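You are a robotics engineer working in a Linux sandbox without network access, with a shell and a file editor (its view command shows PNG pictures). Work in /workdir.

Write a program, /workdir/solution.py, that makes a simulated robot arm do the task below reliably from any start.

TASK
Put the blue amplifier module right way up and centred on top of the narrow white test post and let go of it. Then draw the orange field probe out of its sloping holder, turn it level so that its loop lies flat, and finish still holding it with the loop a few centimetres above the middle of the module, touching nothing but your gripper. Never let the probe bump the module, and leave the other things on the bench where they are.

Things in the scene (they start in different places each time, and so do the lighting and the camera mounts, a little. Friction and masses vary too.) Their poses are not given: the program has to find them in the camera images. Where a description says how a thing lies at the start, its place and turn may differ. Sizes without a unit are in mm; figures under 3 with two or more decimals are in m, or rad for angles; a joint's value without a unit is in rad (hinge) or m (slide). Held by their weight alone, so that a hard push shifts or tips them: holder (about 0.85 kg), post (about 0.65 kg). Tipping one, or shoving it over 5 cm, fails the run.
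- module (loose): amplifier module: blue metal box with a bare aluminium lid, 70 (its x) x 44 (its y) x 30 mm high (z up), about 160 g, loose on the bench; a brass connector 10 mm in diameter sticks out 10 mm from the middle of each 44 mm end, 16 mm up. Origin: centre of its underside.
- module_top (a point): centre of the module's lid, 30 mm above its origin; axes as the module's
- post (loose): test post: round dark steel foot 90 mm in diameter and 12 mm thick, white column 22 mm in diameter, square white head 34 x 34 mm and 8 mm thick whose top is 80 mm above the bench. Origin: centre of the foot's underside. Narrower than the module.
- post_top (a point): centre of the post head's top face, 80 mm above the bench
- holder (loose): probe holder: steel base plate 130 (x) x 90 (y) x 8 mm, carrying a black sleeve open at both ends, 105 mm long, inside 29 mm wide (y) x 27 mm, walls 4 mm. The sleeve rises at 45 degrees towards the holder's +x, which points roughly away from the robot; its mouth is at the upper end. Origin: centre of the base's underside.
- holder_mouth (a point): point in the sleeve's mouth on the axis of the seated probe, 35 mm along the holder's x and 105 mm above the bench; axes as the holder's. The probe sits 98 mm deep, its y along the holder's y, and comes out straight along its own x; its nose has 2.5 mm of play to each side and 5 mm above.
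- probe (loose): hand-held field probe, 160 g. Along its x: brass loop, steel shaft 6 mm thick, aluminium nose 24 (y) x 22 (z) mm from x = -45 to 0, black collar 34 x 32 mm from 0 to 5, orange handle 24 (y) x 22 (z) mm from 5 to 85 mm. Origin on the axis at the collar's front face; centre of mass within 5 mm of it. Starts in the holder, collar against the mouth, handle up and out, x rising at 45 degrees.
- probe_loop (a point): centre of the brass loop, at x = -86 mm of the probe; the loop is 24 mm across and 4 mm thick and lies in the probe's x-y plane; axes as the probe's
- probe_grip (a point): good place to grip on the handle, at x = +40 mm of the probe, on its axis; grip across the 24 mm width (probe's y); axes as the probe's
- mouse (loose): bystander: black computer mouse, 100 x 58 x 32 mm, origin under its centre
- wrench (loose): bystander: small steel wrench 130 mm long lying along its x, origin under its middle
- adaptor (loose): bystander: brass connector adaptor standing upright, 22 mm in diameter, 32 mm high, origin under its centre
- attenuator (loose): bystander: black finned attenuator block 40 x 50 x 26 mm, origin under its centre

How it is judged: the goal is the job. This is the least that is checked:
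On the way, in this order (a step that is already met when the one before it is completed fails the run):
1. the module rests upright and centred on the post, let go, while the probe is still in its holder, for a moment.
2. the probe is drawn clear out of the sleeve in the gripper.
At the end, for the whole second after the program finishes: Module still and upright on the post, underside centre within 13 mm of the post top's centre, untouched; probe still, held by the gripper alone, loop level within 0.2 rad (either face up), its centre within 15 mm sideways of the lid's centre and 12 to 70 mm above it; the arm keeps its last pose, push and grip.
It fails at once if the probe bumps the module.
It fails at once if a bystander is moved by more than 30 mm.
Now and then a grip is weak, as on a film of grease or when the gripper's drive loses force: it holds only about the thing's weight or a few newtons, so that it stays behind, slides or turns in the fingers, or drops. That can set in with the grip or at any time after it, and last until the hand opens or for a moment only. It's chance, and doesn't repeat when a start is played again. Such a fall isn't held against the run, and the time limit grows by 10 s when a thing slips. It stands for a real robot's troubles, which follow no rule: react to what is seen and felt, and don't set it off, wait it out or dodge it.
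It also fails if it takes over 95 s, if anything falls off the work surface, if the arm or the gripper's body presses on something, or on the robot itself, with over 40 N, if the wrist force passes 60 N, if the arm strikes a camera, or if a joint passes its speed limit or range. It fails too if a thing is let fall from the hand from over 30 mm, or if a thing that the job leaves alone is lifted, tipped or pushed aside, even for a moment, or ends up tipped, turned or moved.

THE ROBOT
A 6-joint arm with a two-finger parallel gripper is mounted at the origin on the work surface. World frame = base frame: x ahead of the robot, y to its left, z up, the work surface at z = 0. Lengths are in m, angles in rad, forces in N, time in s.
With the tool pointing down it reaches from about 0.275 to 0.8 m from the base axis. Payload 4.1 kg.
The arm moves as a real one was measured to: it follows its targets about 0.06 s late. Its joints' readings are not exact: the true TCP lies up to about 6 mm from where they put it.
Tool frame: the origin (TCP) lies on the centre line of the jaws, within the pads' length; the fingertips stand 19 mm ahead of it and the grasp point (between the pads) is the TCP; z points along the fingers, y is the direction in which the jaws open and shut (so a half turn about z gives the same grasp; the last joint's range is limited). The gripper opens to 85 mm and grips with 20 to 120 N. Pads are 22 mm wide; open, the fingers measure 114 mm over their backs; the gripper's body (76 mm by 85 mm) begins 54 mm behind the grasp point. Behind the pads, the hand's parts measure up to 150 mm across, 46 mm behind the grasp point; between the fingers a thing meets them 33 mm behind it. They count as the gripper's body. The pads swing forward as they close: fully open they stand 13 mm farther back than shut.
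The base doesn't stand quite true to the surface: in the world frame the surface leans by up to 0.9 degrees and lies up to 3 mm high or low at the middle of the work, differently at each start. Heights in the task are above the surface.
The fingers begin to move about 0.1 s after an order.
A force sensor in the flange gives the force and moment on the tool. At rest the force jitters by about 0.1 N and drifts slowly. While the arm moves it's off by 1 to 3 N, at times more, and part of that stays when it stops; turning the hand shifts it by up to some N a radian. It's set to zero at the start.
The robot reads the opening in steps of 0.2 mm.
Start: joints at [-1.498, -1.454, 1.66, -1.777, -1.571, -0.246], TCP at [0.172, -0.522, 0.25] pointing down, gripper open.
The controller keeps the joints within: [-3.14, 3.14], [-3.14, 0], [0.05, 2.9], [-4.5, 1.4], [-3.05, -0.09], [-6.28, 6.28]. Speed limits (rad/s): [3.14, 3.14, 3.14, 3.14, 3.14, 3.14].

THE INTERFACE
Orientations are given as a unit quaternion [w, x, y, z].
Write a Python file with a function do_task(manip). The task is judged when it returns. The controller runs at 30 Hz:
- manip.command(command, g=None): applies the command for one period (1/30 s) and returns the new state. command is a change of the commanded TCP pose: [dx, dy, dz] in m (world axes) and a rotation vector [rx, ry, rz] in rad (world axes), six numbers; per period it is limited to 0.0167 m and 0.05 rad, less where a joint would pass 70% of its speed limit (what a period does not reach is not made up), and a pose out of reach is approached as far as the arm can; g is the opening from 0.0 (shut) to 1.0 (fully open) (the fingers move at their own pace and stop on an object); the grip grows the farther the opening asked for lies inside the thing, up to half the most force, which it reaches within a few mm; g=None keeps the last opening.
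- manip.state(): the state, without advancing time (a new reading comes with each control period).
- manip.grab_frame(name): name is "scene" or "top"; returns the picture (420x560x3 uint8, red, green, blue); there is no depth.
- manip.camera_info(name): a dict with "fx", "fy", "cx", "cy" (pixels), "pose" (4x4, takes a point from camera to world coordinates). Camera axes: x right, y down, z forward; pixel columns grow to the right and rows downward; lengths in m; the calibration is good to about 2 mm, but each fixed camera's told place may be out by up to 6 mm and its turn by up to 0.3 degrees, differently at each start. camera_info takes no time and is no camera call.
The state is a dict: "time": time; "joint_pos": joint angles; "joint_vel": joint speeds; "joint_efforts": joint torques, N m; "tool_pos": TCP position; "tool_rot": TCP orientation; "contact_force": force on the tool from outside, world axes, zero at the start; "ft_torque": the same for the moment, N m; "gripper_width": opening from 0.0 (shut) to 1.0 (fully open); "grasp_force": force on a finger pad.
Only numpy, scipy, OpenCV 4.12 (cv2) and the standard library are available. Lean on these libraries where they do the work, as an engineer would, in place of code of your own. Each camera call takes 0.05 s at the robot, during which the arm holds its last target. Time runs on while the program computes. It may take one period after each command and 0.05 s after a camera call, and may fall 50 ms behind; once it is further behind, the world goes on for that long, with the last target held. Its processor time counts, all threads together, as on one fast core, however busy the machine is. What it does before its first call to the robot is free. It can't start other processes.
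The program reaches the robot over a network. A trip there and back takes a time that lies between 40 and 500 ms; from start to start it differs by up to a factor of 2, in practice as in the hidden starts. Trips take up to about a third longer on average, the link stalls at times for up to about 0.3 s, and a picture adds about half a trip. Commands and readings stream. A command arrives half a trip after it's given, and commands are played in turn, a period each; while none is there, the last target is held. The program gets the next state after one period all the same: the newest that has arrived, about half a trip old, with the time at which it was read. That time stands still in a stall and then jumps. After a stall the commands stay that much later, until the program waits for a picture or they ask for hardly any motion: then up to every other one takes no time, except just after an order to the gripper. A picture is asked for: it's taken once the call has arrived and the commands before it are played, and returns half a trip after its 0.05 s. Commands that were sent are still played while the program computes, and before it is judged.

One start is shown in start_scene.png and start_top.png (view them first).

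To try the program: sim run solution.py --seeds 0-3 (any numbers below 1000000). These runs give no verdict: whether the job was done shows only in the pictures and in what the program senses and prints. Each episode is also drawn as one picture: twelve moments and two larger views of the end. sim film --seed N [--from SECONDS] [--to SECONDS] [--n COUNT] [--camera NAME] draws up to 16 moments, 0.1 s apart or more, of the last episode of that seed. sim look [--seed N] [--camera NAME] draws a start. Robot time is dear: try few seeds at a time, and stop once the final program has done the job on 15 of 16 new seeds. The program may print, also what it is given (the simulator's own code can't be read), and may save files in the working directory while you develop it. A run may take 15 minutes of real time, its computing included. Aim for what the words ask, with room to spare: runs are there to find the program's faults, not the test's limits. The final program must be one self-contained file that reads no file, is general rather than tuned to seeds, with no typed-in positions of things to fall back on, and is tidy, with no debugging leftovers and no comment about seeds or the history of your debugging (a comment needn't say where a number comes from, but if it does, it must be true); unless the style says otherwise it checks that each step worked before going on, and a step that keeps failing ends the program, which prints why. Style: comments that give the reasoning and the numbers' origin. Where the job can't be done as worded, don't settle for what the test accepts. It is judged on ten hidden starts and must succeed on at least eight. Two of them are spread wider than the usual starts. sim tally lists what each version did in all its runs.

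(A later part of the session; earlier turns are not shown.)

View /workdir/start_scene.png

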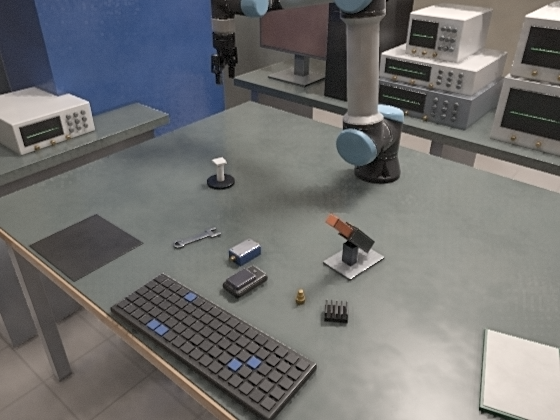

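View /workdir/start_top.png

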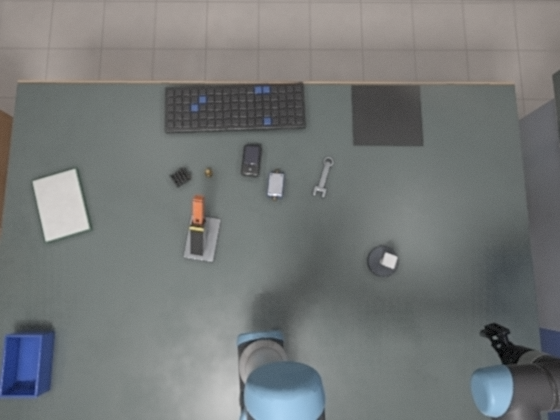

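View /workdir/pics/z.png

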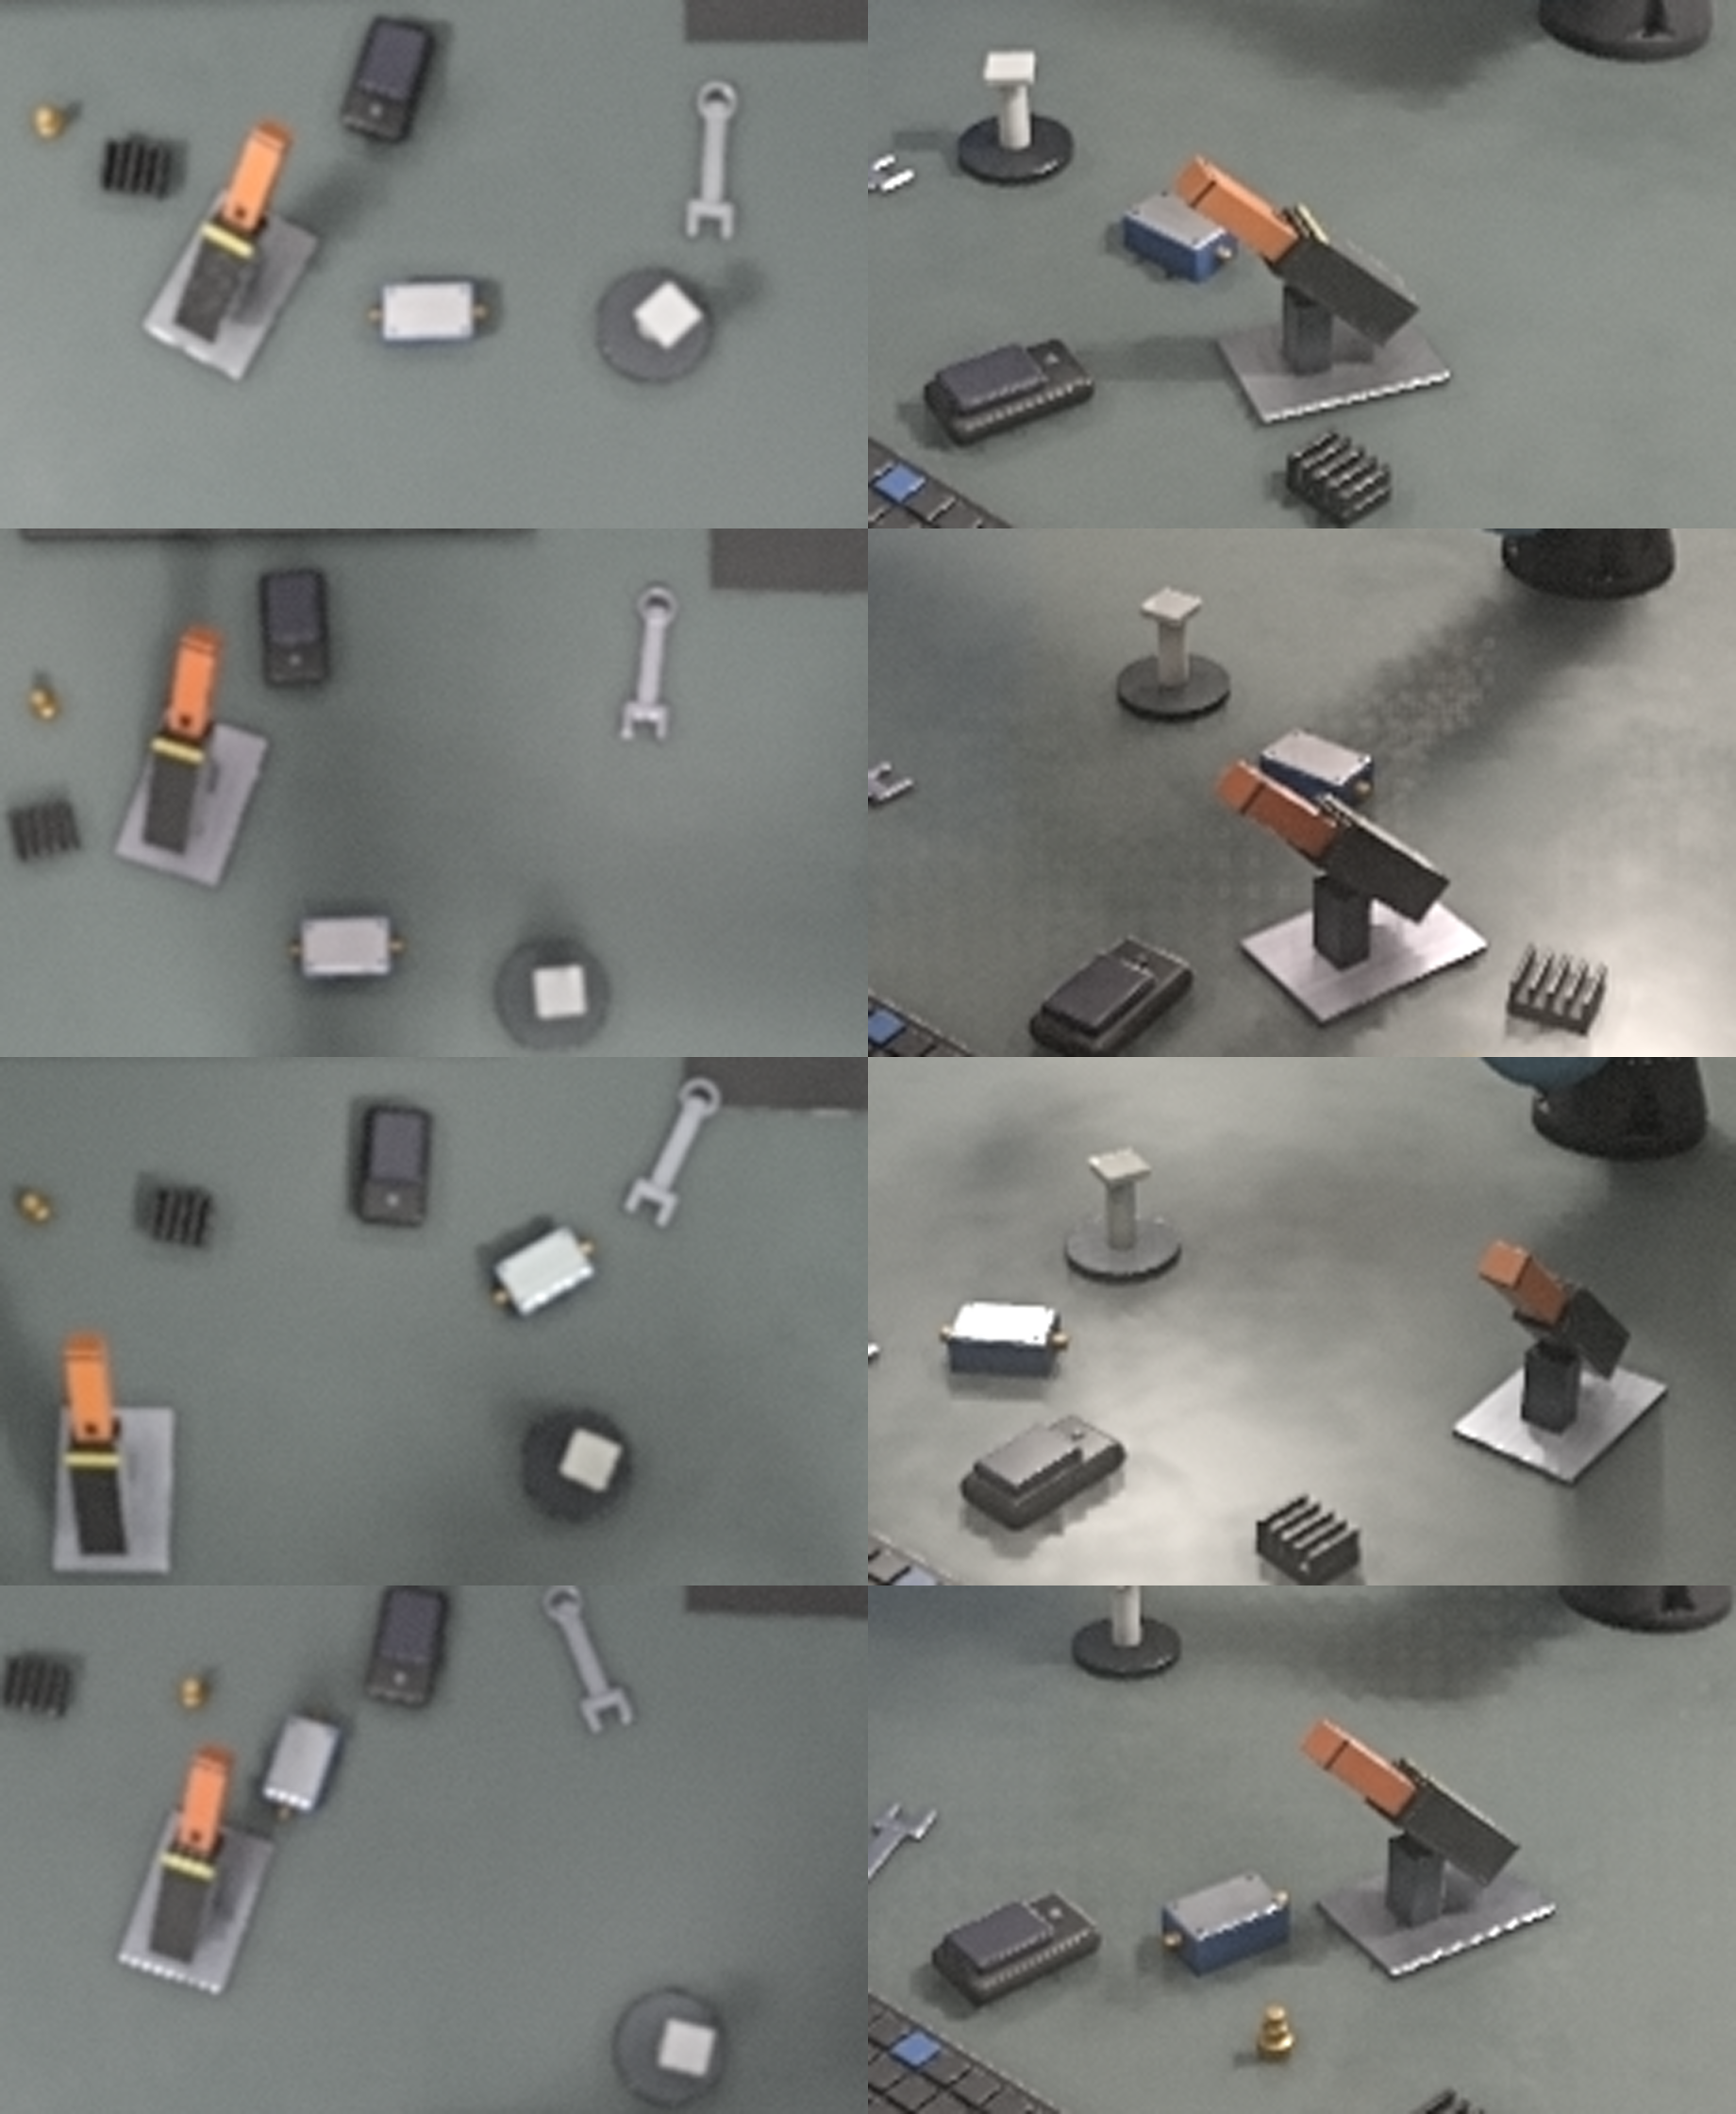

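```bash
cd /workdir; mkdir -p d2; cat > exp1.py <<'E'
import numpy as np, pickle, time, os
from scipy.spatial.transform import Rotation as Ro
def do_task(manip):
    s=manip.state(); P=[s['tool_pos'].copy(),Ro.from_quat(s['tool_rot'],scalar_first=True)]
    log=[]; shots=[]
    def cmd(c,g=None):
        s=manip.command(c,g); log.append((P[0].copy(),s)); return s
    def move(p,R,g=None):
        p=np.array(p);dp=p-P[0]; dr=(R*P[1].inv()).as_rotvec()
        n=int(30*max(np.linalg.norm(dp)/.22,np.linalg.norm(dr)/.75,.5))
        u=.5-.5*np.cos(np.pi*np.arange(n+1)/n)
        for d in np.diff(u):
            P[0]=P[0]+dp*d; cmd(np.r_[dp*d,dr*d],g)
        P[1]=R
        for i in range(25): s=cmd(np.zeros(6))
        print(np.round((s['tool_pos']-p)*1e3,2),np.round((R.inv()*Ro.from_quat(s['tool_rot'],scalar_first=True)).as_rotvec(),4),s['contact_force'].round(2),s['ft_torque'].round(3),s['joint_pos'].round(2),round(s['gripper_width'],3),s['time'])
    def shot():
        shots.append(dict(top=manip.grab_frame('top'),scene=manip.grab_frame('scene'),state=manip.state()))
    def T(yaw,tilt): return Ro.from_euler('z',yaw)*Ro.from_euler('y',np.pi-np.radians(tilt))
    shot()
    move([.5,-.15,.25],T(0,60));shot()
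    move([.5,-.15,.25],T(0,60),.6);shot()
    move([.5,-.15,.25],T(0,60),0);shot()
    move([.5,.2,.25],T(0,45),.6);shot()
    move([.5,.2,.25],T(0,65),.6);shot()
    move([.5,.0,.25],T(0,85),1);shot()
    pickle.dump(dict(log=log,shots=shots,info={n:manip.camera_info(n) for n in('top','scene')}),open('/workdir/d2/e%d.pkl'%os.getpid(),'wb'))
E
sim run exp1.py --seeds 0-1; cat > z2.py <<'E'
import pickle,glob,cv2,numpy as np
d=pickle.load(open(sorted(glob.glob('d2/*'))[0],'rb'))
rows=[]
for s in d['shots'][1:]:
    r=[]
    for n in('top','scene'):
        I=d['info'][n];c=np.linalg.inv(I['pose'])@np.r_[s['state']['tool_pos'],1]
        u,v=c[0]/c[2]*I['fx']+I['cx'],c[1]/c[2]*I['fy']+I['cy']
        im=cv2.resize(cv2.getRectSubPix(s[n],(90,90),(u,v)),None,fx=5,fy=5,interpolation=cv2.INTER_CUBIC)
        cv2.circle(im,(225,225),3,(255,0,0),-1); r.append(im)
    rows.append(np.vstack(r))
cv2.imwrite('pics/z.png',np.vstack([np.hstack(rows[:3]),np.hstack(rows[3:])])[...,::-1])
E
python3 z2.py
```

View /workdir/pics/z.png

```text
seed 0: ran (20.31 s)
  peaks (forces smoothed over 0.04 s; joint_speed as a share of its limit): {'wrist_N': 1.79, 'joint_speed': 0.68}
  printed:
    [0.01 0.   0.01] [-0.      0.      0.0001] [ 1.88 -9.35  5.29] [-0.22   1.238 -0.227] [-0.93 -1.71  2.5  -3.17 -0.8   2.55] 1.0 4.4583
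    [ 0.01 -0.02  0.04] [ 0. -0. -0.] [ 1.62 -9.2   5.29] [-0.227  1.228 -0.237] [-0.93 -1.71  2.5  -3.17 -0.8   2.55] 0.599 6.8333
    [ 0.   -0.    0.01] [-0.  0.  0.] [ 1.77 -9.44  5.29] [-0.222  1.244 -0.213] [-0.93 -1.71  2.5  -3.17 -0.8   2.55] 0.0 9.1917
    [ 0.   -0.03 -0.01] [0.     0.     0.0001] [ 2.87 -9.6   4.17] [-0.307  0.977 -0.169] [ 0.2  -1.66  2.28 -2.96 -1.71  3.28] 0.599 12.6667
    [0.01 0.   0.03] [-0. -0.  0.] [ 1.59 -9.56  5.22] [-0.222  1.3   -0.257] [ 0.23 -1.48  2.44 -3.65 -1.78  3.24] 0.599 15.0
    [ 0.01 -0.02  0.02] [ 0. -0.  0.] [-0.45 -9.44  5.81] [-0.122  1.428 -0.324] [-0.57 -1.22  2.66 -4.48 -1.    3.09] 1.0 17.8
seed 1: ran (20.52 s, 0.06 s of it while the program computed)
  peaks (forces smoothed over 0.04 s; joint_speed as a share of its limit): {'wrist_N': 3.28, 'joint_speed': 0.68}
  printed:
    [-0.01 -0.02  0.02] [ 0. -0. -0.] [-7.64  2.44 -5.31] [0.004 1.511 0.041] [-0.93 -1.71  2.5  -3.17 -0.8   2.55] 1.0 4.5
    [-0.01 -0.    0.01] [-0.  0.  0.] [-7.86  2.46 -5.54] [0.027 1.506 0.03 ] [-0.93 -1.71  2.5  -3.17 -0.8   2.55] 0.599 6.875
    [-0.    0.01  0.  ] [-0. -0.  0.] [-7.7   2.49 -5.51] [1.000e-03 1.499e+00 3.100e-02] [-0.93 -1.71  2.5  -3.17 -0.8   2.55] 0.0 9.2833
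    [-0.    0.01  0.02] [-0. -0.  0.] [-8.01  2.04 -3.44] [1.900e-02 1.247e+00 1.000e-03] [ 0.2  -1.66  2.28 -2.96 -1.71  3.28] 0.599 12.7167
    [-0.02  0.02 -0.01] [-0.  0. -0.] [-7.37  2.21 -5.82] [0.014 1.583 0.02 ] [ 0.23 -1.48  2.44 -3.65 -1.78  3.24] 0.599 15.15
    [-0.    0.01  0.03] [-0. -0. -0.] [-6.24  2.45 -7.21] [0.011 1.728 0.042] [-0.57 -1.22  2.66 -4.48 -1.    3.09] 1.0 17.925
seed 0 drawn, picture: /workdir/pics/film_26_0.png
seed 1 drawn, picture: /workdir/pics/film_26_1.png
2 run
```

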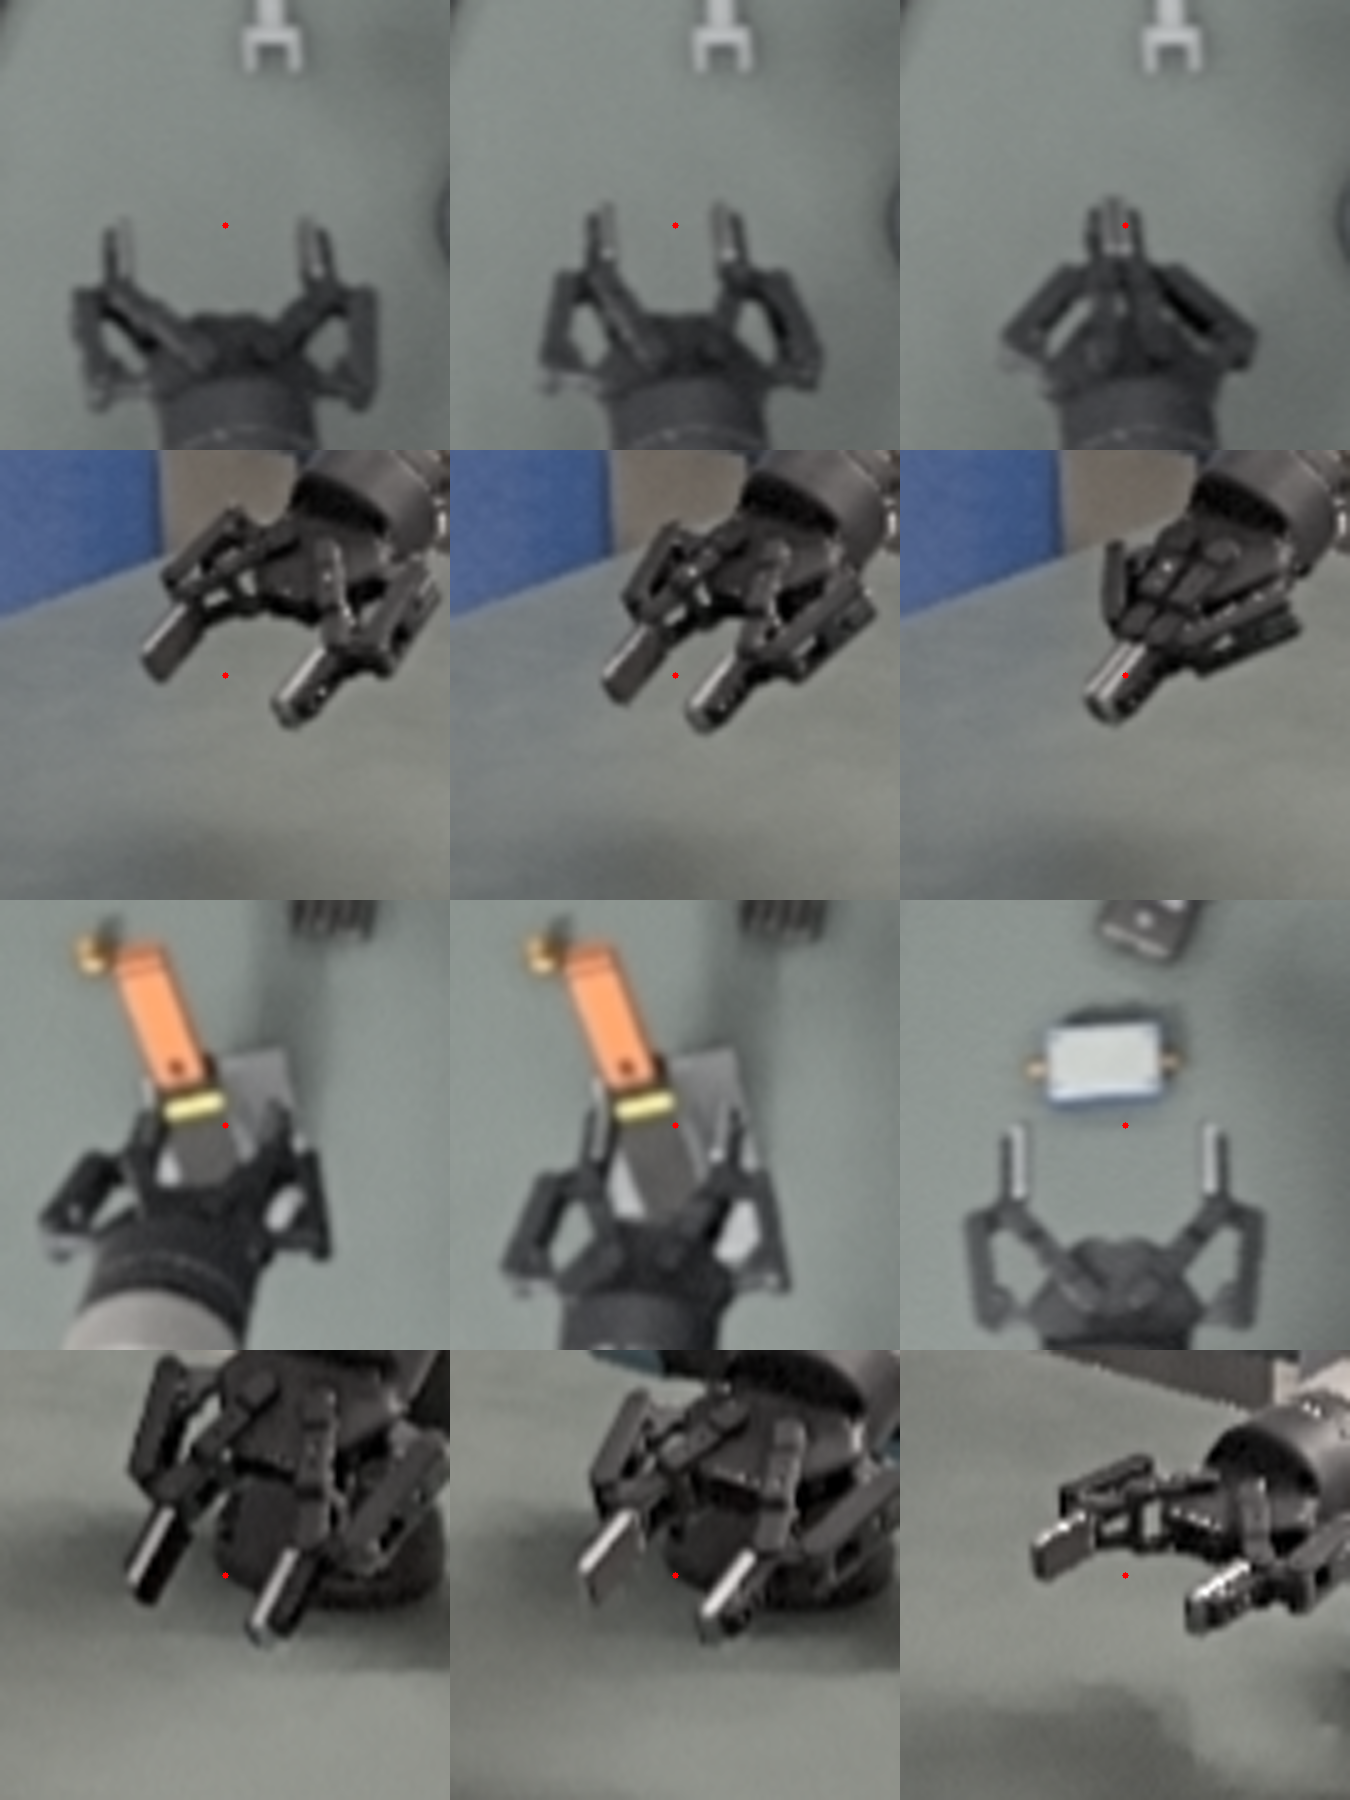

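```bash
cd /workdir; cat > vis.py <<'E'
import itertools
from collections import namedtuple

import cv2
import numpy as np
from scipy import ndimage
from scipy.optimize import least_squares
from scipy.spatial import cKDTree
from scipy.spatial.transform import Rotation

cv2.setNumThreads(1)

MM = 1e-3
DEG = np.pi / 180
X, Y, Z = np.eye(3)


# ---------------------------------------------------------------- geometry

def turn(rotvec):
    return Rotation.from_rotvec(rotvec).as_matrix()


def turn_between(a, b):
    """Rotation vector, in world axes, from the orientation of pose a to that of pose b."""
    return Rotation.from_matrix(b[:3, :3] @ a[:3, :3].T).as_rotvec()


def pose(position=(0, 0, 0), rotation=np.eye(3)):
    T = np.eye(4)
    T[:3, :3], T[:3, 3] = rotation, position
    return T


def apply(T, points):
    return np.asarray(points) @ T[:3, :3].T + T[:3, 3]


def shifted(T, offset):
    return pose(T[:3, 3] + offset, T[:3, :3])


def turned(T, rotvec, pivot):
    return pose(pivot, turn(rotvec)) @ pose(-pivot) @ T


def unit(v):
    return v / np.linalg.norm(v)


def heading(v):
    return np.arctan2(v[1], v[0])


# ---------------------------------------------------------------- shapes
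# A shape is a list of convex parts. Sizes are written in mm.

Part = namedtuple("Part", "name corners faces")


def prism(name, outline, span, axis):
    """Convex outline, drawn in the two axes that follow `axis`, extruded over `span`."""
    outline = cv2.convexHull(np.float32(outline))[:, 0]
    n = len(outline)
    corners = np.array([[s, a, b] for s in sorted(span) for a, b in outline]) * MM
    faces = [list(range(n))[::-1], list(range(n, 2 * n))]
    faces += [[i, (i + 1) % n, (i + 1) % n + n, i + n] for i in range(n)]
    return Part(name, np.roll(corners, axis, axis=1), faces)


def box(name, xs, ys, zs):
    return prism(name, list(itertools.product(xs, ys)), zs, 2)


def circle(radius, centre=(0, 0), sides=8):
    angle = (np.arange(sides) + 0.5) * 2 * np.pi / sides
    return np.c_[np.cos(angle), np.sin(angle)] * radius + centre


def placed(shape, T):
    return [part._replace(corners=apply(T, part.corners)) for part in shape]


MODULE = [box("body", (-35, 35), (-22, 22), (0, 29)),
          box("lid", (-33, 33), (-20, 20), (29, 30)),
          prism("brass", circle(5, (0, 16), 6), (35, 45), 0),
          prism("brass", circle(5, (0, 16), 6), (-45, -35), 0)]
POST = [prism("foot", circle(45, sides=16), (0, 12), 2),
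        prism("column", circle(11), (12, 72), 2),
        box("head", (-17, 17), (-17, 17), (72, 80))]
PROBE = [box("handle", (5, 85), (-12, 12), (-11, 11)),
         box("collar", (0, 5), (-17, 17), (-16, 16)),
         box("nose", (-45, 0), (-12, 12), (-11, 11)),
         box("shaft", (-74, -45), (-3, 3), (-3, 3))]
PROBE += placed([part for k in range(6) for part in
                 placed([box("brass", (9, 13), (-6, 6), (-2, 2))], pose(rotation=turn(k * 60 * DEG * Z)))],
                pose((-86 * MM, 0, 0)))
SEAT = pose(np.array([35, 0, 105]) * MM, turn(-45 * DEG * Y))   # seated probe in the holder's frame
HOLDER = [box("plate", (-65, 65), (-45, 45), (0, 8)),
          box("pillar", (3, 33), (-14, 14), (8, 66))]
HOLDER += placed([box("sleeve", (-105, -12), (-18.5, 18.5), (-15, 20)),
                  box("band", (-12, -3), (-18.5, 18.5), (-15, 20)),
                  box("sleeve", (-3, 0), (-18.5, 18.5), (-15, 20))], SEAT)
LOADED_HOLDER = HOLDER + placed(PROBE[:2], SEAT)


def tip_reach(opening):
    """How far the fingertips stand ahead of the TCP: they swing on links 57.5 mm long."""
    return (19 - 57.2 + np.sqrt(57.5 ** 2 - (opening / MM / 2 - 5.7) ** 2)) * MM


def hand(opening):
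    half, tip = opening / MM / 2, tip_reach(opening) / MM
    swing = 0.8 * (1 - opening / 0.085) - 0.12
    knuckle = (30.6 + 31.7 * np.cos(swing), -89 + 31.7 * np.sin(swing))
    pivot, pin = (half + 7.5, tip - 45), (half + 25.5, tip - 51.5)

    def link(a, b, radius, width):
        return prism("link", np.vstack([circle(radius, a, 6), circle(radius, b, 6)]), (-width / 2, width / 2), 0)

    finger = [box("pad", (-11, 11), (half, half + 7), (tip - 37.5, tip)),
              prism("finger", [(half + 7, tip - 1), (half + 12, tip - 3), (half + 14.5, tip - 40), (half + 7, tip - 40)],
                    (-8, 8), 0),
              link(pivot, pin, 6, 27), link((13.2, -83), pivot, 6, 39), link(pin, knuckle, 6, 27),
              link((30.6, -89), knuckle, 5, 22)]
    body = [prism("palm", [(-20, -70), (20, -70), (42, -92), (-42, -92)], (-30, 30), 0),
            prism("wrist", circle(40, sides=10), (-155, -92), 2)]
    return finger + placed(finger, pose(rotation=turn(np.pi * Z))) + body


# ---------------------------------------------------------------- cameras and model fitting

class Camera:
    def __init__(self, info, smoothing):
        self.focal = np.array([info["fx"], info["fy"]])
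        self.centre = np.array([info["cx"], info["cy"]])
        self.told = np.array(info["pose"], float)
        self.smoothing = smoothing
        self.correct(np.zeros(6))

    def correct(self, error):
        self.position = self.told[:3, 3] + error[:3]
        self.rotation = turn(error[3:]) @ self.told[:3, :3]

    def project(self, points):
        local = (points - self.position) @ self.rotation
        return local[..., :2] / local[..., 2:] * self.focal + self.centre

    def at_height(self, pixels, z):
        flat = (np.asarray(pixels, float) - self.centre) / self.focal
        ray = flat @ self.rotation[:, :2].T + self.rotation[:, 2]
        return self.position + ray * (z - self.position[2]) / ray[..., 2:]

    def pixel_steps(self, point):
        """The two world displacements that move a point by one column and by one row."""
        depth = (point - self.position) @ self.rotation[:, 2]
        return (self.rotation[:, :2] * depth / self.focal).T

    def prepare(self, frame):
        return cv2.GaussianBlur(np.float32(frame), (0, 0), self.smoothing)


View = namedtuple("View", "camera image backdrop", defaults=[None])
Fit = namedtuple("Fit", "pose misfit colours")


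class Patch:
    """The pixels round a shape in one picture, and how well a pose of the shape explains them.

    Lighting is unknown, so each face gets whatever flat colour fits best, and the background
    is a smooth surface (plus an earlier picture of the same place, if there is one). That is
    a linear problem, and what remains of it depends on the pose alone.
    """
    FINE, BLUR, RIM, KNOTS = 4, 0.9, 4, 12

    def __init__(self, view, shape, T, others=(), focus=None, hidden=()):
        self.view, self.shape = view, shape
        camera = view.camera
        wanted = [part for part in placed(shape, T) if focus is None or part.name in focus]
        pixels = camera.project(np.vstack([part.corners for part in wanted]))
        self.low = np.floor(pixels.min(0)).astype(int) - self.RIM - 2
        self.size = np.ceil(pixels.max(0)).astype(int) + self.RIM + 3 - self.low
        self.others = [part for part in others if self.overlaps(part)]
        mask = cv2.dilate(self.silhouette(wanted), cv2.getStructuringElement(cv2.MORPH_ELLIPSE, (2 * self.RIM + 1,) * 2))
        mask &= ~cv2.dilate(self.silhouette(hidden), np.ones((3, 3)))
        self.rows, self.cols = np.nonzero(mask)
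        self.weight = np.ones((len(self.rows), 1), np.float32)
        hats = [np.maximum(0, 1 - abs(at[:, None] / self.KNOTS - np.arange(n // self.KNOTS + 2)))
                for at, n in zip((self.cols, self.rows), self.size)]
        smooth = (hats[0][:, :, None] * hats[1][:, None, :]).reshape(len(self.rows), -1)
        self.smooth = np.float32(smooth[:, smooth.sum(0) > 0])
        self.pixels = self.sample(view.image)
        self.background = self.smooth
        if view.backdrop is not None:
            self.background = np.hstack([self.smooth, self.sample(view.backdrop) / 30])
        fine_rows, fine_cols = np.indices(self.size[::-1] * self.FINE) // self.FINE
        self.cell = (fine_rows * self.size[0] + fine_cols).ravel()

    def overlaps(self, part):
        pixels = self.view.camera.project(part.corners)
        return np.all(pixels.max(0) > self.low) and np.all(pixels.min(0) < self.low + self.size)

    def silhouette(self, parts):
        mask = np.zeros(self.size[::-1], np.uint8)
        for part in parts:
            outline = np.int32(np.round(self.view.camera.project(part.corners) - self.low))
            cv2.fillConvexPoly(mask, cv2.convexHull(outline), 1)
        return mask

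    def sample(self, image, shift=(0, 0)):
        return image[np.clip(self.rows + self.low[1] + shift[1], 0, image.shape[0] - 1),
                     np.clip(self.cols + self.low[0] + shift[0], 0, image.shape[1] - 1)]

    def coverage(self, T):
        """Share of each pixel taken by the background (column 0) and by each visible face."""
        camera = self.view.camera
        parts = placed(self.shape, T) + self.others
        parts.sort(key=lambda part: -np.linalg.norm(part.corners.mean(0) - camera.position))
        canvas = np.zeros(self.size[::-1] * self.FINE, np.int32)
        labels = {("background",): 0}
        for part in parts:
            corners = (camera.project(part.corners) - self.low + 0.5) * self.FINE - 0.5
            corners = np.int32(corners * 16)
            for index, face in enumerate(part.faces):
                if cv2.contourArea(corners[face], oriented=True) < 0:   # faces the camera
                    key = (part.name, index if len(part.faces) == 6 or index < 2 else 2)
                    cv2.fillConvexPoly(canvas, corners[face], labels.setdefault(key, len(labels)), shift=4)
        n = len(labels)
        share = np.bincount(self.cell * n + canvas.ravel(), minlength=self.size.prod() * n)
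        share = np.float32(share).reshape(self.size[1], self.size[0], n) / self.FINE ** 2
        share = cv2.GaussianBlur(share, (5, 5), self.BLUR).reshape(share.shape)
        return share[self.rows, self.cols], [key[0] for key in labels]

    def basis(self, share):
        return np.hstack([share[:, 1:], share[:, :1] * self.background])

    def leftover(self, basis, pixels):
        mean = pixels.mean(0)
        A, b = basis * self.weight, (pixels - mean) * self.weight
        return b - A @ np.linalg.solve(A.T @ A + np.float32(0.02) * np.eye(A.shape[1], dtype=np.float32), A.T @ b)

    def residual(self, T):
        return self.leftover(self.basis(self.coverage(T)[0]), self.pixels).ravel()

    def discount_clutter(self, T):
        error = np.linalg.norm(self.residual(T).reshape(-1, 3), axis=1, keepdims=True)
        self.weight = 1 / np.sqrt(1 + (error / (3 * np.median(error) + 6)) ** 2)

    def search(self, T, radius):
        """Whole-pixel shift within `radius` that fits best, and its misfit (0 perfect, 1 no use)."""
        shifts = list(itertools.product(range(-radius, radius + 1), repeat=2))
        pixels = np.hstack([self.sample(self.view.image, shift) for shift in shifts])
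        with_shape, without = [(self.leftover(basis, pixels) ** 2).sum(0).reshape(-1, 3).sum(1) for basis in
                               (self.basis(self.coverage(T)[0]), self.background)]
        misfit = with_shape / without
        return misfit.min(), np.array(shifts[misfit.argmin()])

    def colours(self, T):
        """Mean colour of the pixels that each kind of part covers."""
        share, names = self.coverage(T)
        found = {}
        for name in set(names):
            weight = share[:, np.array(names) == name].sum(1) ** 3
            if weight.sum() > 0.3:
                found[name] = weight @ self.pixels / weight.sum()
        return found


def refine(views, shape, T, moves, **context):
    """Best pose near T. `moves` are the allowed motions (shift, rotation vector, pivot), each about a pixel."""
    def moved(amounts):
        result = T
        for amount, (shift, rotvec, pivot) in zip(amounts, moves):
            result = shifted(turned(result, amount * rotvec, pivot), amount * shift)
        return result

    def residual(amounts):
        return np.concatenate([patch.residual(moved(amounts)) for patch in patches]).astype(float)

    def jacobian(amounts):   # wide differences, since the drawing changes in steps of a quarter pixel
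        return np.transpose([residual(amounts + d) - residual(amounts - d) for d in 0.4 * np.eye(len(moves))]) / 0.8

    for robust in (False, True):
        patches = [Patch(view, shape, T, **context) for view in views]
        if robust:
            for patch in patches:
                patch.discount_clutter(T)
        T = moved(least_squares(residual, np.zeros(len(moves)), jacobian, ftol=1e-2, max_nfev=5).x)
    return Fit(T, np.mean([patch.search(T, 0)[0] for patch in patches]), patches[0].colours(T))


def slide(step):
    return step, np.zeros(3), np.zeros(3)


def swing(rotvec, pivot):
    return np.zeros(3), rotvec, pivot


def sight(view, shape, guesses, anchor, radius, spin=None, **context):
    """Find a shape in one picture, near the best of the guessed poses."""
    trials = [Patch(view, shape, T, **context).search(T, radius) for T in guesses]
    best = np.argmin([misfit for misfit, _ in trials])
    steps = view.camera.pixel_steps(apply(guesses[best], anchor))
    T = shifted(guesses[best], trials[best][1] @ steps)
    moves = [slide(step) for step in steps]
    if spin:
        moves.insert(0, swing(spin * Z, apply(T, anchor)))
    return refine([view], shape, T, moves, **context)


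def overlay(view, parts, centre, half=40, k=5):
    c=np.round(view.camera.project(centre)).astype(int)
    im=cv2.resize(cv2.getRectSubPix(np.uint8(view.image),(2*half+1,)*2,tuple(map(float,c))),None,fx=k,fy=k,interpolation=cv2.INTER_CUBIC)
    for p in parts:
        uv=np.int32(((view.camera.project(p.corners)-c+half+.5)*k-.5)*16)
        for f in p.faces:
            if cv2.contourArea(uv[f],oriented=True)<0: cv2.polylines(im,[uv[f]],True,(0,255,0),1,cv2.LINE_AA,4)
    return im
E
cat > t1.py <<'E'
from vis import *
import pickle,glob,time
out=[]
for f in sorted(glob.glob('d2/*')):
    d=pickle.load(open(f,'rb'))
    cams={n:Camera(d['info'][n],s) for n,s in(('top',.4),('scene',.75))}
    for s in d['shots'][1:]:
        st=s['state'];T=pose(st['tool_pos'],Rotation.from_quat(st['tool_rot'],scalar_first=True).as_matrix());r=[]
        for n,c in cams.items():
            v=View(c,c.prepare(s[n]),c.prepare(d['shots'][0][n]));H=hand(st['gripper_width']*.085)
            t=time.time();F=sight(v,H,[T],np.zeros(3),7,focus=('pad','finger','link'))
            print(n,(c.project(F.pose[:3,3])-c.project(T[:3,3])).round(2),round(F.misfit,3),round(time.time()-t,2),end=' | ')
            r.append(overlay(v,placed(H,F.pose),apply(T,[0,0,-.04]),42))
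        print();out.append(np.vstack(r))
cv2.imwrite('pics/z.png',np.vstack([np.hstack(out[:3]),np.hstack(out[3:6])])[...,::-1])
E
OMP_NUM_THREADS=1 python3 t1.py
```

View /workdir/pics/z.png

```text
top [-1.95  2.24] 0.415 0.74 | scene [-0.83  1.8 ] 0.402 0.42 | 
top [-2.23  2.97] 0.355 0.3 | scene [-0.92  1.98] 0.312 0.25 | 
top [-2.29  2.34] 0.498 0.29 | scene [-1.01  2.11] 0.356 0.21 | 
top [-1.95  1.41] 0.577 0.33 | scene [-2.67  3.37] 0.38 0.53 | 
top [-1.86  0.43] 0.332 0.24 | scene [-2.11  2.32] 0.334 0.28 | 
top [-2.05  1.92] 0.168 0.17 | scene [-0.51  1.51] 0.458 0.24 | 
top [ 0.77 -0.28] 0.347 0.27 | scene [ 0.83 -2.65] 0.45 0.28 | 
top [ 0.49 -0.2 ] 0.299 0.4 | scene [ 0.82 -2.31] 0.392 0.34 | 
top [ 0.38 -1.  ] 0.408 0.29 | scene [ 1.03 -2.35] 0.446 0.17 | 
top [ 1.04 -1.87] 0.58 0.23 | scene [-0.36 -2.59] 0.414 0.33 | 
top [ 0.75 -3.35] 0.336 0.21 | scene [ 0.18 -3.77] 0.337 0.32 | 
top [ 0.56 -1.87] 0.162 0.27 | scene [ 1.37 -3.41] 0.5 0.23 |
```

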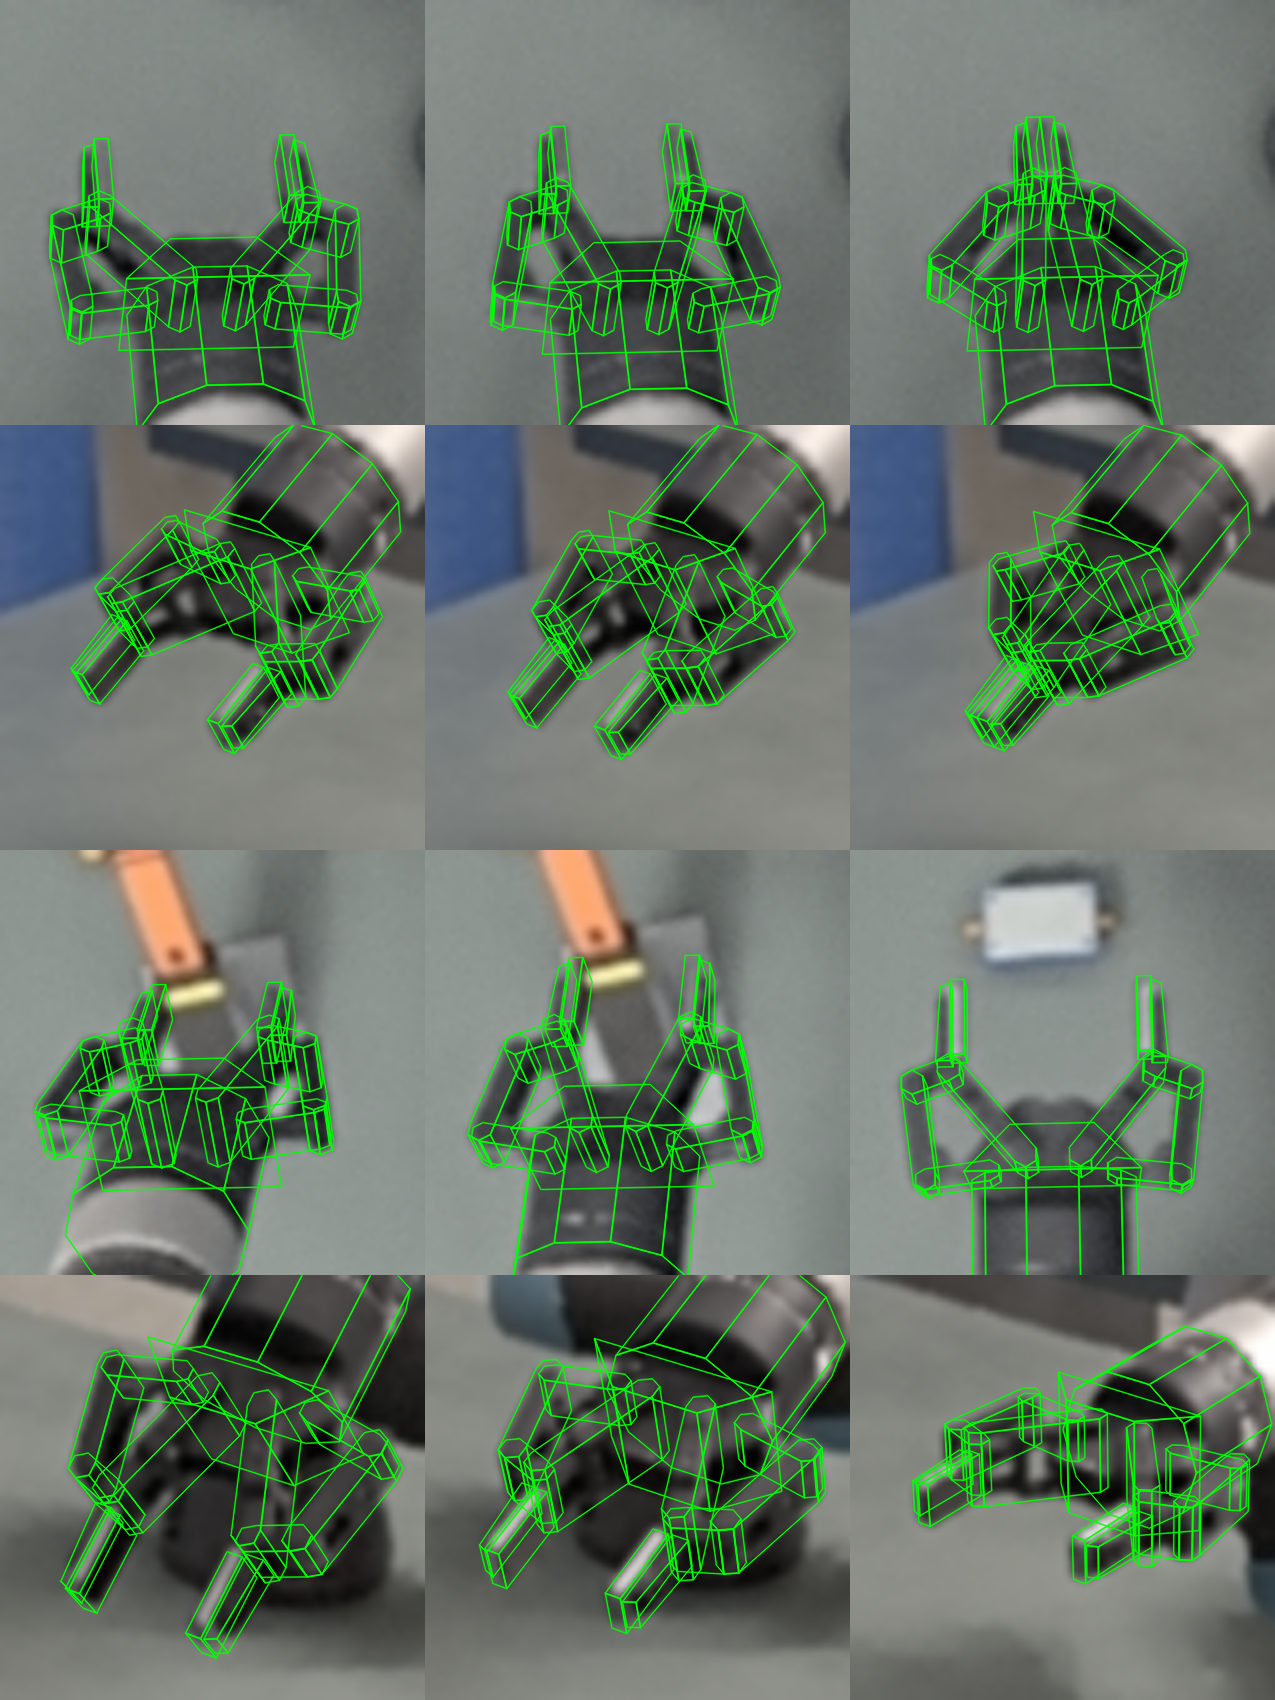

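```bash
cd /workdir; python3 - <<'E'
s=open('vis.py').read()
s=s.replace('''        parts = placed(self.shape, T) + self.others
        parts.sort(key=lambda part: -np.linalg.norm(part.corners.mean(0) - camera.position))
''','''        parts = sorted(zip(placed(self.shape, T) + self.others, self.paints),
                       key=lambda item: -np.linalg.norm(item[0].corners.mean(0) - camera.position))
''').replace('''        for part in parts:
            corners = (camera''','''        for part, paints in parts:
            corners = (camera''').replace('''for index, face in enumerate(part.faces):''','for face, paint in zip(part.faces, paints):').replace('''                    key = (part.name, index if len(part.faces) == 6 or index < 2 else 2)
''','').replace("labels.setdefault(key, len(labels))","labels.setdefault(paint, len(labels))")
s=s.replace('''        mask = cv2.dilate(self.silhouette(wanted)''','''        self.paints = [paints_of(part) for part in list(shape) + self.others]
        mask = cv2.dilate(self.silhouette(wanted)''')
s=s.replace('''class Patch:''','''def paints_of(part):
    """A label per face: faces of like parts that look the same way share a colour."""
    a, b, c = part.corners[[face[:3] for face in part.faces]].transpose(1, 0, 2)
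    normals = np.cross(b - a, c - b)
    normals = np.round(normals / np.linalg.norm(normals, axis=1, keepdims=True) * 0.95)
    return [(part.name, *normal) for normal in normals.tolist()]


class Patch:''')
open('vis.py','w').write(s)
E
cat > t2.py <<'E'
from vis import *
import pickle,glob,time
P=dict(padt=7,f1=12,f2=14.5,fw=8,fl=1,sw=-.12,kr=31.7,kz=-89,r1=6,w1=27,r2=6,w2=39,r3=6,w3=20,r4=5,w4=22,pz=-45,piny=25.5,pinz=-51.5,palmz=-54,palmy=14,palmx=18,py2=36,px2=30,wz=-92,wr=38,ry=13.2,rz=-83,r5=8)
def hand2(opening,p):
    globals().update(p)
    half, tip = opening / MM / 2, tip_reach(opening) / MM
    swing = 0.8 * (1 - opening / 0.085) +sw
    knuckle = (30.6 + kr * np.cos(swing), kz + kr * np.sin(swing))
    pivot, pin = (half + 7.5, tip +pz), (half + piny, tip +pinz)
    def link(a, b, radius, width,rb=None):
        return prism("link", np.vstack([circle(radius, a, 6), circle(rb or radius, b, 6)]), (-width / 2, width / 2), 0)
    finger = [box("pad", (-11, 11), (half, half + padt), (tip - 37.5, tip)),
              prism("finger", [(half + padt, tip - fl), (half + f1, tip - fl-1), (half + f2, tip - 40), (half + padt, tip - 40)],(-fw, fw), 0),
              link(pivot, pin, r1,w1), link((ry,rz), pivot, r2,w2), link(pin, knuckle, r3,w3,r5),
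              link((30.6, kz), knuckle, r4,w4)]
    body = [prism("palm", [(-palmy, palmz), (palmy, palmz), (py2, wz), (-py2,wz)], (-palmx, palmx), 0),
            prism("wrist", circle(wr, sides=10), (-155, wz), 2)]
    return finger + placed(finger, pose(rotation=turn(np.pi * Z))) + body
V=[]
for f in sorted(glob.glob('d2/*')):
    d=pickle.load(open(f,'rb'))
    cams={n:Camera(d['info'][n],s) for n,s in(('top',.4),('scene',.75))}
    for k in (1,2,5,6):
        s=d['shots'][k]
        st=s['state'];T=pose(st['tool_pos'],Rotation.from_quat(st['tool_rot'],scalar_first=True).as_matrix())
        for n,c in cams.items():
            V.append((View(c,c.prepare(s[n]),c.prepare(d['shots'][0][n])),T,st['gripper_width']*.085))
for rnd in range(5):
    F=[sight(v,hand2(w,P),[T],np.zeros(3),6,focus=('pad','finger','link')) for v,T,w in V]
    print(np.mean([f.misfit for f in F]),[tuple((v.camera.project(f.pose[:3,3])-v.camera.project(T[:3,3])).round(1).tolist()) for f,(v,T,w) in zip(F,V)],flush=True)
    PP=[Patch(v,hand2(w,P),f.pose,focus=('pad','finger','link')) for f,(v,T,w) in zip(F,V)]
    def cost(p):
        c=0;H={}
        for pa,f,(v,T,w) in zip(PP,F,V):
            k=round(w,3)
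            if k not in H: H[k]=hand2(w,p)
            pa.shape=H[k];pa.paints=[paints_of(x) for x in pa.shape];c+=np.log((pa.residual(f.pose)**2).sum())
        return c
    c0=cost(P)
    for k in P:
        st=(.04 if k=='sw' else 2 if k[0] in 'wp' and k not in('padt',) else 1)*(1 if rnd<3 else .5)
        for sg in(1,-1):
            q=dict(P);q[k]+=sg*st;c=cost(q)
            if c<c0-.005: P,c0=q,c;break
    print(P)
E
time OMP_NUM_THREADS=1 python3 t2.py
```

```text
0.2850055 [(-2.3, 2.7), (-0.5, 1.6), (-2.0, 3.3), (-0.8, 2.1), (-2.1, 1.3), (-2.4, 2.6), (-2.1, 2.1), (-0.4, 1.7), (0.7, -0.1), (1.0, -2.6), (0.7, 0.3), (0.8, -2.2), (0.4, -2.1), (0.1, -3.5), (0.4, -1.4), (1.2, -3.3)]
{'padt': 8, 'f1': 11, 'f2': 13.5, 'fw': 7, 'fl': 2, 'sw': -0.07999999999999999, 'kr': 30.7, 'kz': -88, 'r1': 5, 'w1': 25, 'r2': 5, 'w2': 37, 'r3': 6, 'w3': 20, 'r4': 4, 'w4': 20, 'pz': -45, 'piny': 25.5, 'pinz': -49.5, 'palmz': -56, 'palmy': 14, 'palmx': 16, 'py2': 38, 'px2': 30, 'wz': -90, 'wr': 36, 'ry': 13.2, 'rz': -82, 'r5': 7}
0.22987632 [(-2.2, 2.5), (-0.6, 1.9), (-2.2, 2.8), (-0.7, 2.1), (-2.1, 1.7), (-2.1, 2.2), (-2.1, 2.2), (-0.2, 1.6), (0.8, -0.8), (1.2, -2.7), (0.7, -0.2), (1.1, -2.5), (0.5, -2.2), (0.2, -3.7), (0.6, -1.3), (1.3, -3.4)]
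{'padt': 8, 'f1': 11, 'f2': 13.5, 'fw': 7, 'fl': 2, 'sw': -0.03999999999999999, 'kr': 30.7, 'kz': -87, 'r1': 4, 'w1': 23, 'r2': 4, 'w2': 35, 'r3': 6, 'w3': 22, 'r4': 3, 'w4': 18, 'pz': -45, 'piny': 25.5, 'pinz': -49.5, 'palmz': -58, 'palmy': 16, 'palmx': 14, 'py2': 40, 'px2': 30, 'wz': -88, 'wr': 36, 'ry': 13.2, 'rz': -82, 'r5': 7}
0.20850985 [(-2.2, 2.6), (-0.7, 2.1), (-2.2, 2.7), (-0.6, 2.1), (-2.0, 1.5), (-2.0, 2.0), (-2.1, 2.2), (-0.5, 1.8), (0.8, -0.6), (1.3, -2.7), (0.7, -0.5), (1.2, -2.7), (0.5, -2.3), (0.2, -3.7), (0.6, -1.3), (1.2, -3.2)]
{'padt': 8, 'f1': 11, 'f2': 13.5, 'fw': 7, 'fl': 2, 'sw': -0.03999999999999999, 'kr': 30.7, 'kz': -87, 'r1': 3, 'w1': 21, 'r2': 4, 'w2': 33, 'r3': 5, 'w3': 24, 'r4': 3, 'w4': 16, 'pz': -45, 'piny': 25.5, 'pinz': -49.5, 'palmz': -56, 'palmy': 18, 'palmx': 12, 'py2': 42, 'px2': 30, 'wz': -88, 'wr': 36, 'ry': 13.2, 'rz': -82, 'r5': 7}
0.19218047 [(-2.2, 2.5), (-0.7, 2.1), (-2.3, 2.6), (-0.7, 2.2), (-2.0, 1.7), (-2.1, 2.2), (-2.1, 2.2), (-0.5, 1.8), (0.8, -0.7), (1.2, -2.7), (0.6, -0.6), (1.2, -2.7), (0.5, -2.2), (0.1, -3.6), (0.6, -1.4), (1.2, -3.1)]
{'padt': 7.5, 'f1': 11.5, 'f2': 13.0, 'fw': 7, 'fl': 2.5, 'sw': -0.019999999999999987, 'kr': 30.7, 'kz': -87, 'r1': 3.5, 'w1': 20.0, 'r2': 4.5, 'w2': 32.0, 'r3': 5, 'w3': 24, 'r4': 3, 'w4': 15.0, 'pz': -45, 'piny': 25.5, 'pinz': -49.5, 'palmz': -55.0, 'palmy': 18, 'palmx': 11.0, 'py2': 42, 'px2': 30, 'wz': -88, 'wr': 37.0, 'ry': 13.2, 'rz': -82, 'r5': 6.5}
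0.18554884 [(-2.2, 2.6), (-0.7, 2.1), (-2.3, 2.6), (-0.6, 2.1), (-2.0, 1.7), (-1.9, 2.1), (-2.1, 2.2), (-0.6, 1.9), (0.8, -0.7), (1.3, -2.8), (0.6, -0.6), (1.3, -2.8), (0.5, -2.2), (0.1, -3.6), (0.6, -1.4), (1.2, -3.2)]
{'padt': 7.5, 'f1': 11.5, 'f2': 13.0, 'fw': 7, 'fl': 2.5, 'sw': -0.019999999999999987, 'kr': 30.7, 'kz': -87, 'r1': 3.5, 'w1': 20.0, 'r2': 4.5, 'w2': 31.0, 'r3': 5, 'w3': 24, 'r4': 3, 'w4': 14.0, 'pz': -45, 'piny': 25.5, 'pinz': -49.5, 'palmz': -54.0, 'palmy': 18, 'palmx': 10.0, 'py2': 42, 'px2': 30, 'wz': -87.0, 'wr': 37.0, 'ry': 13.2, 'rz': -81.5, 'r5': 6.5}

real	0m45.524s
user	0m43.413s
sys	0m2.095s
```

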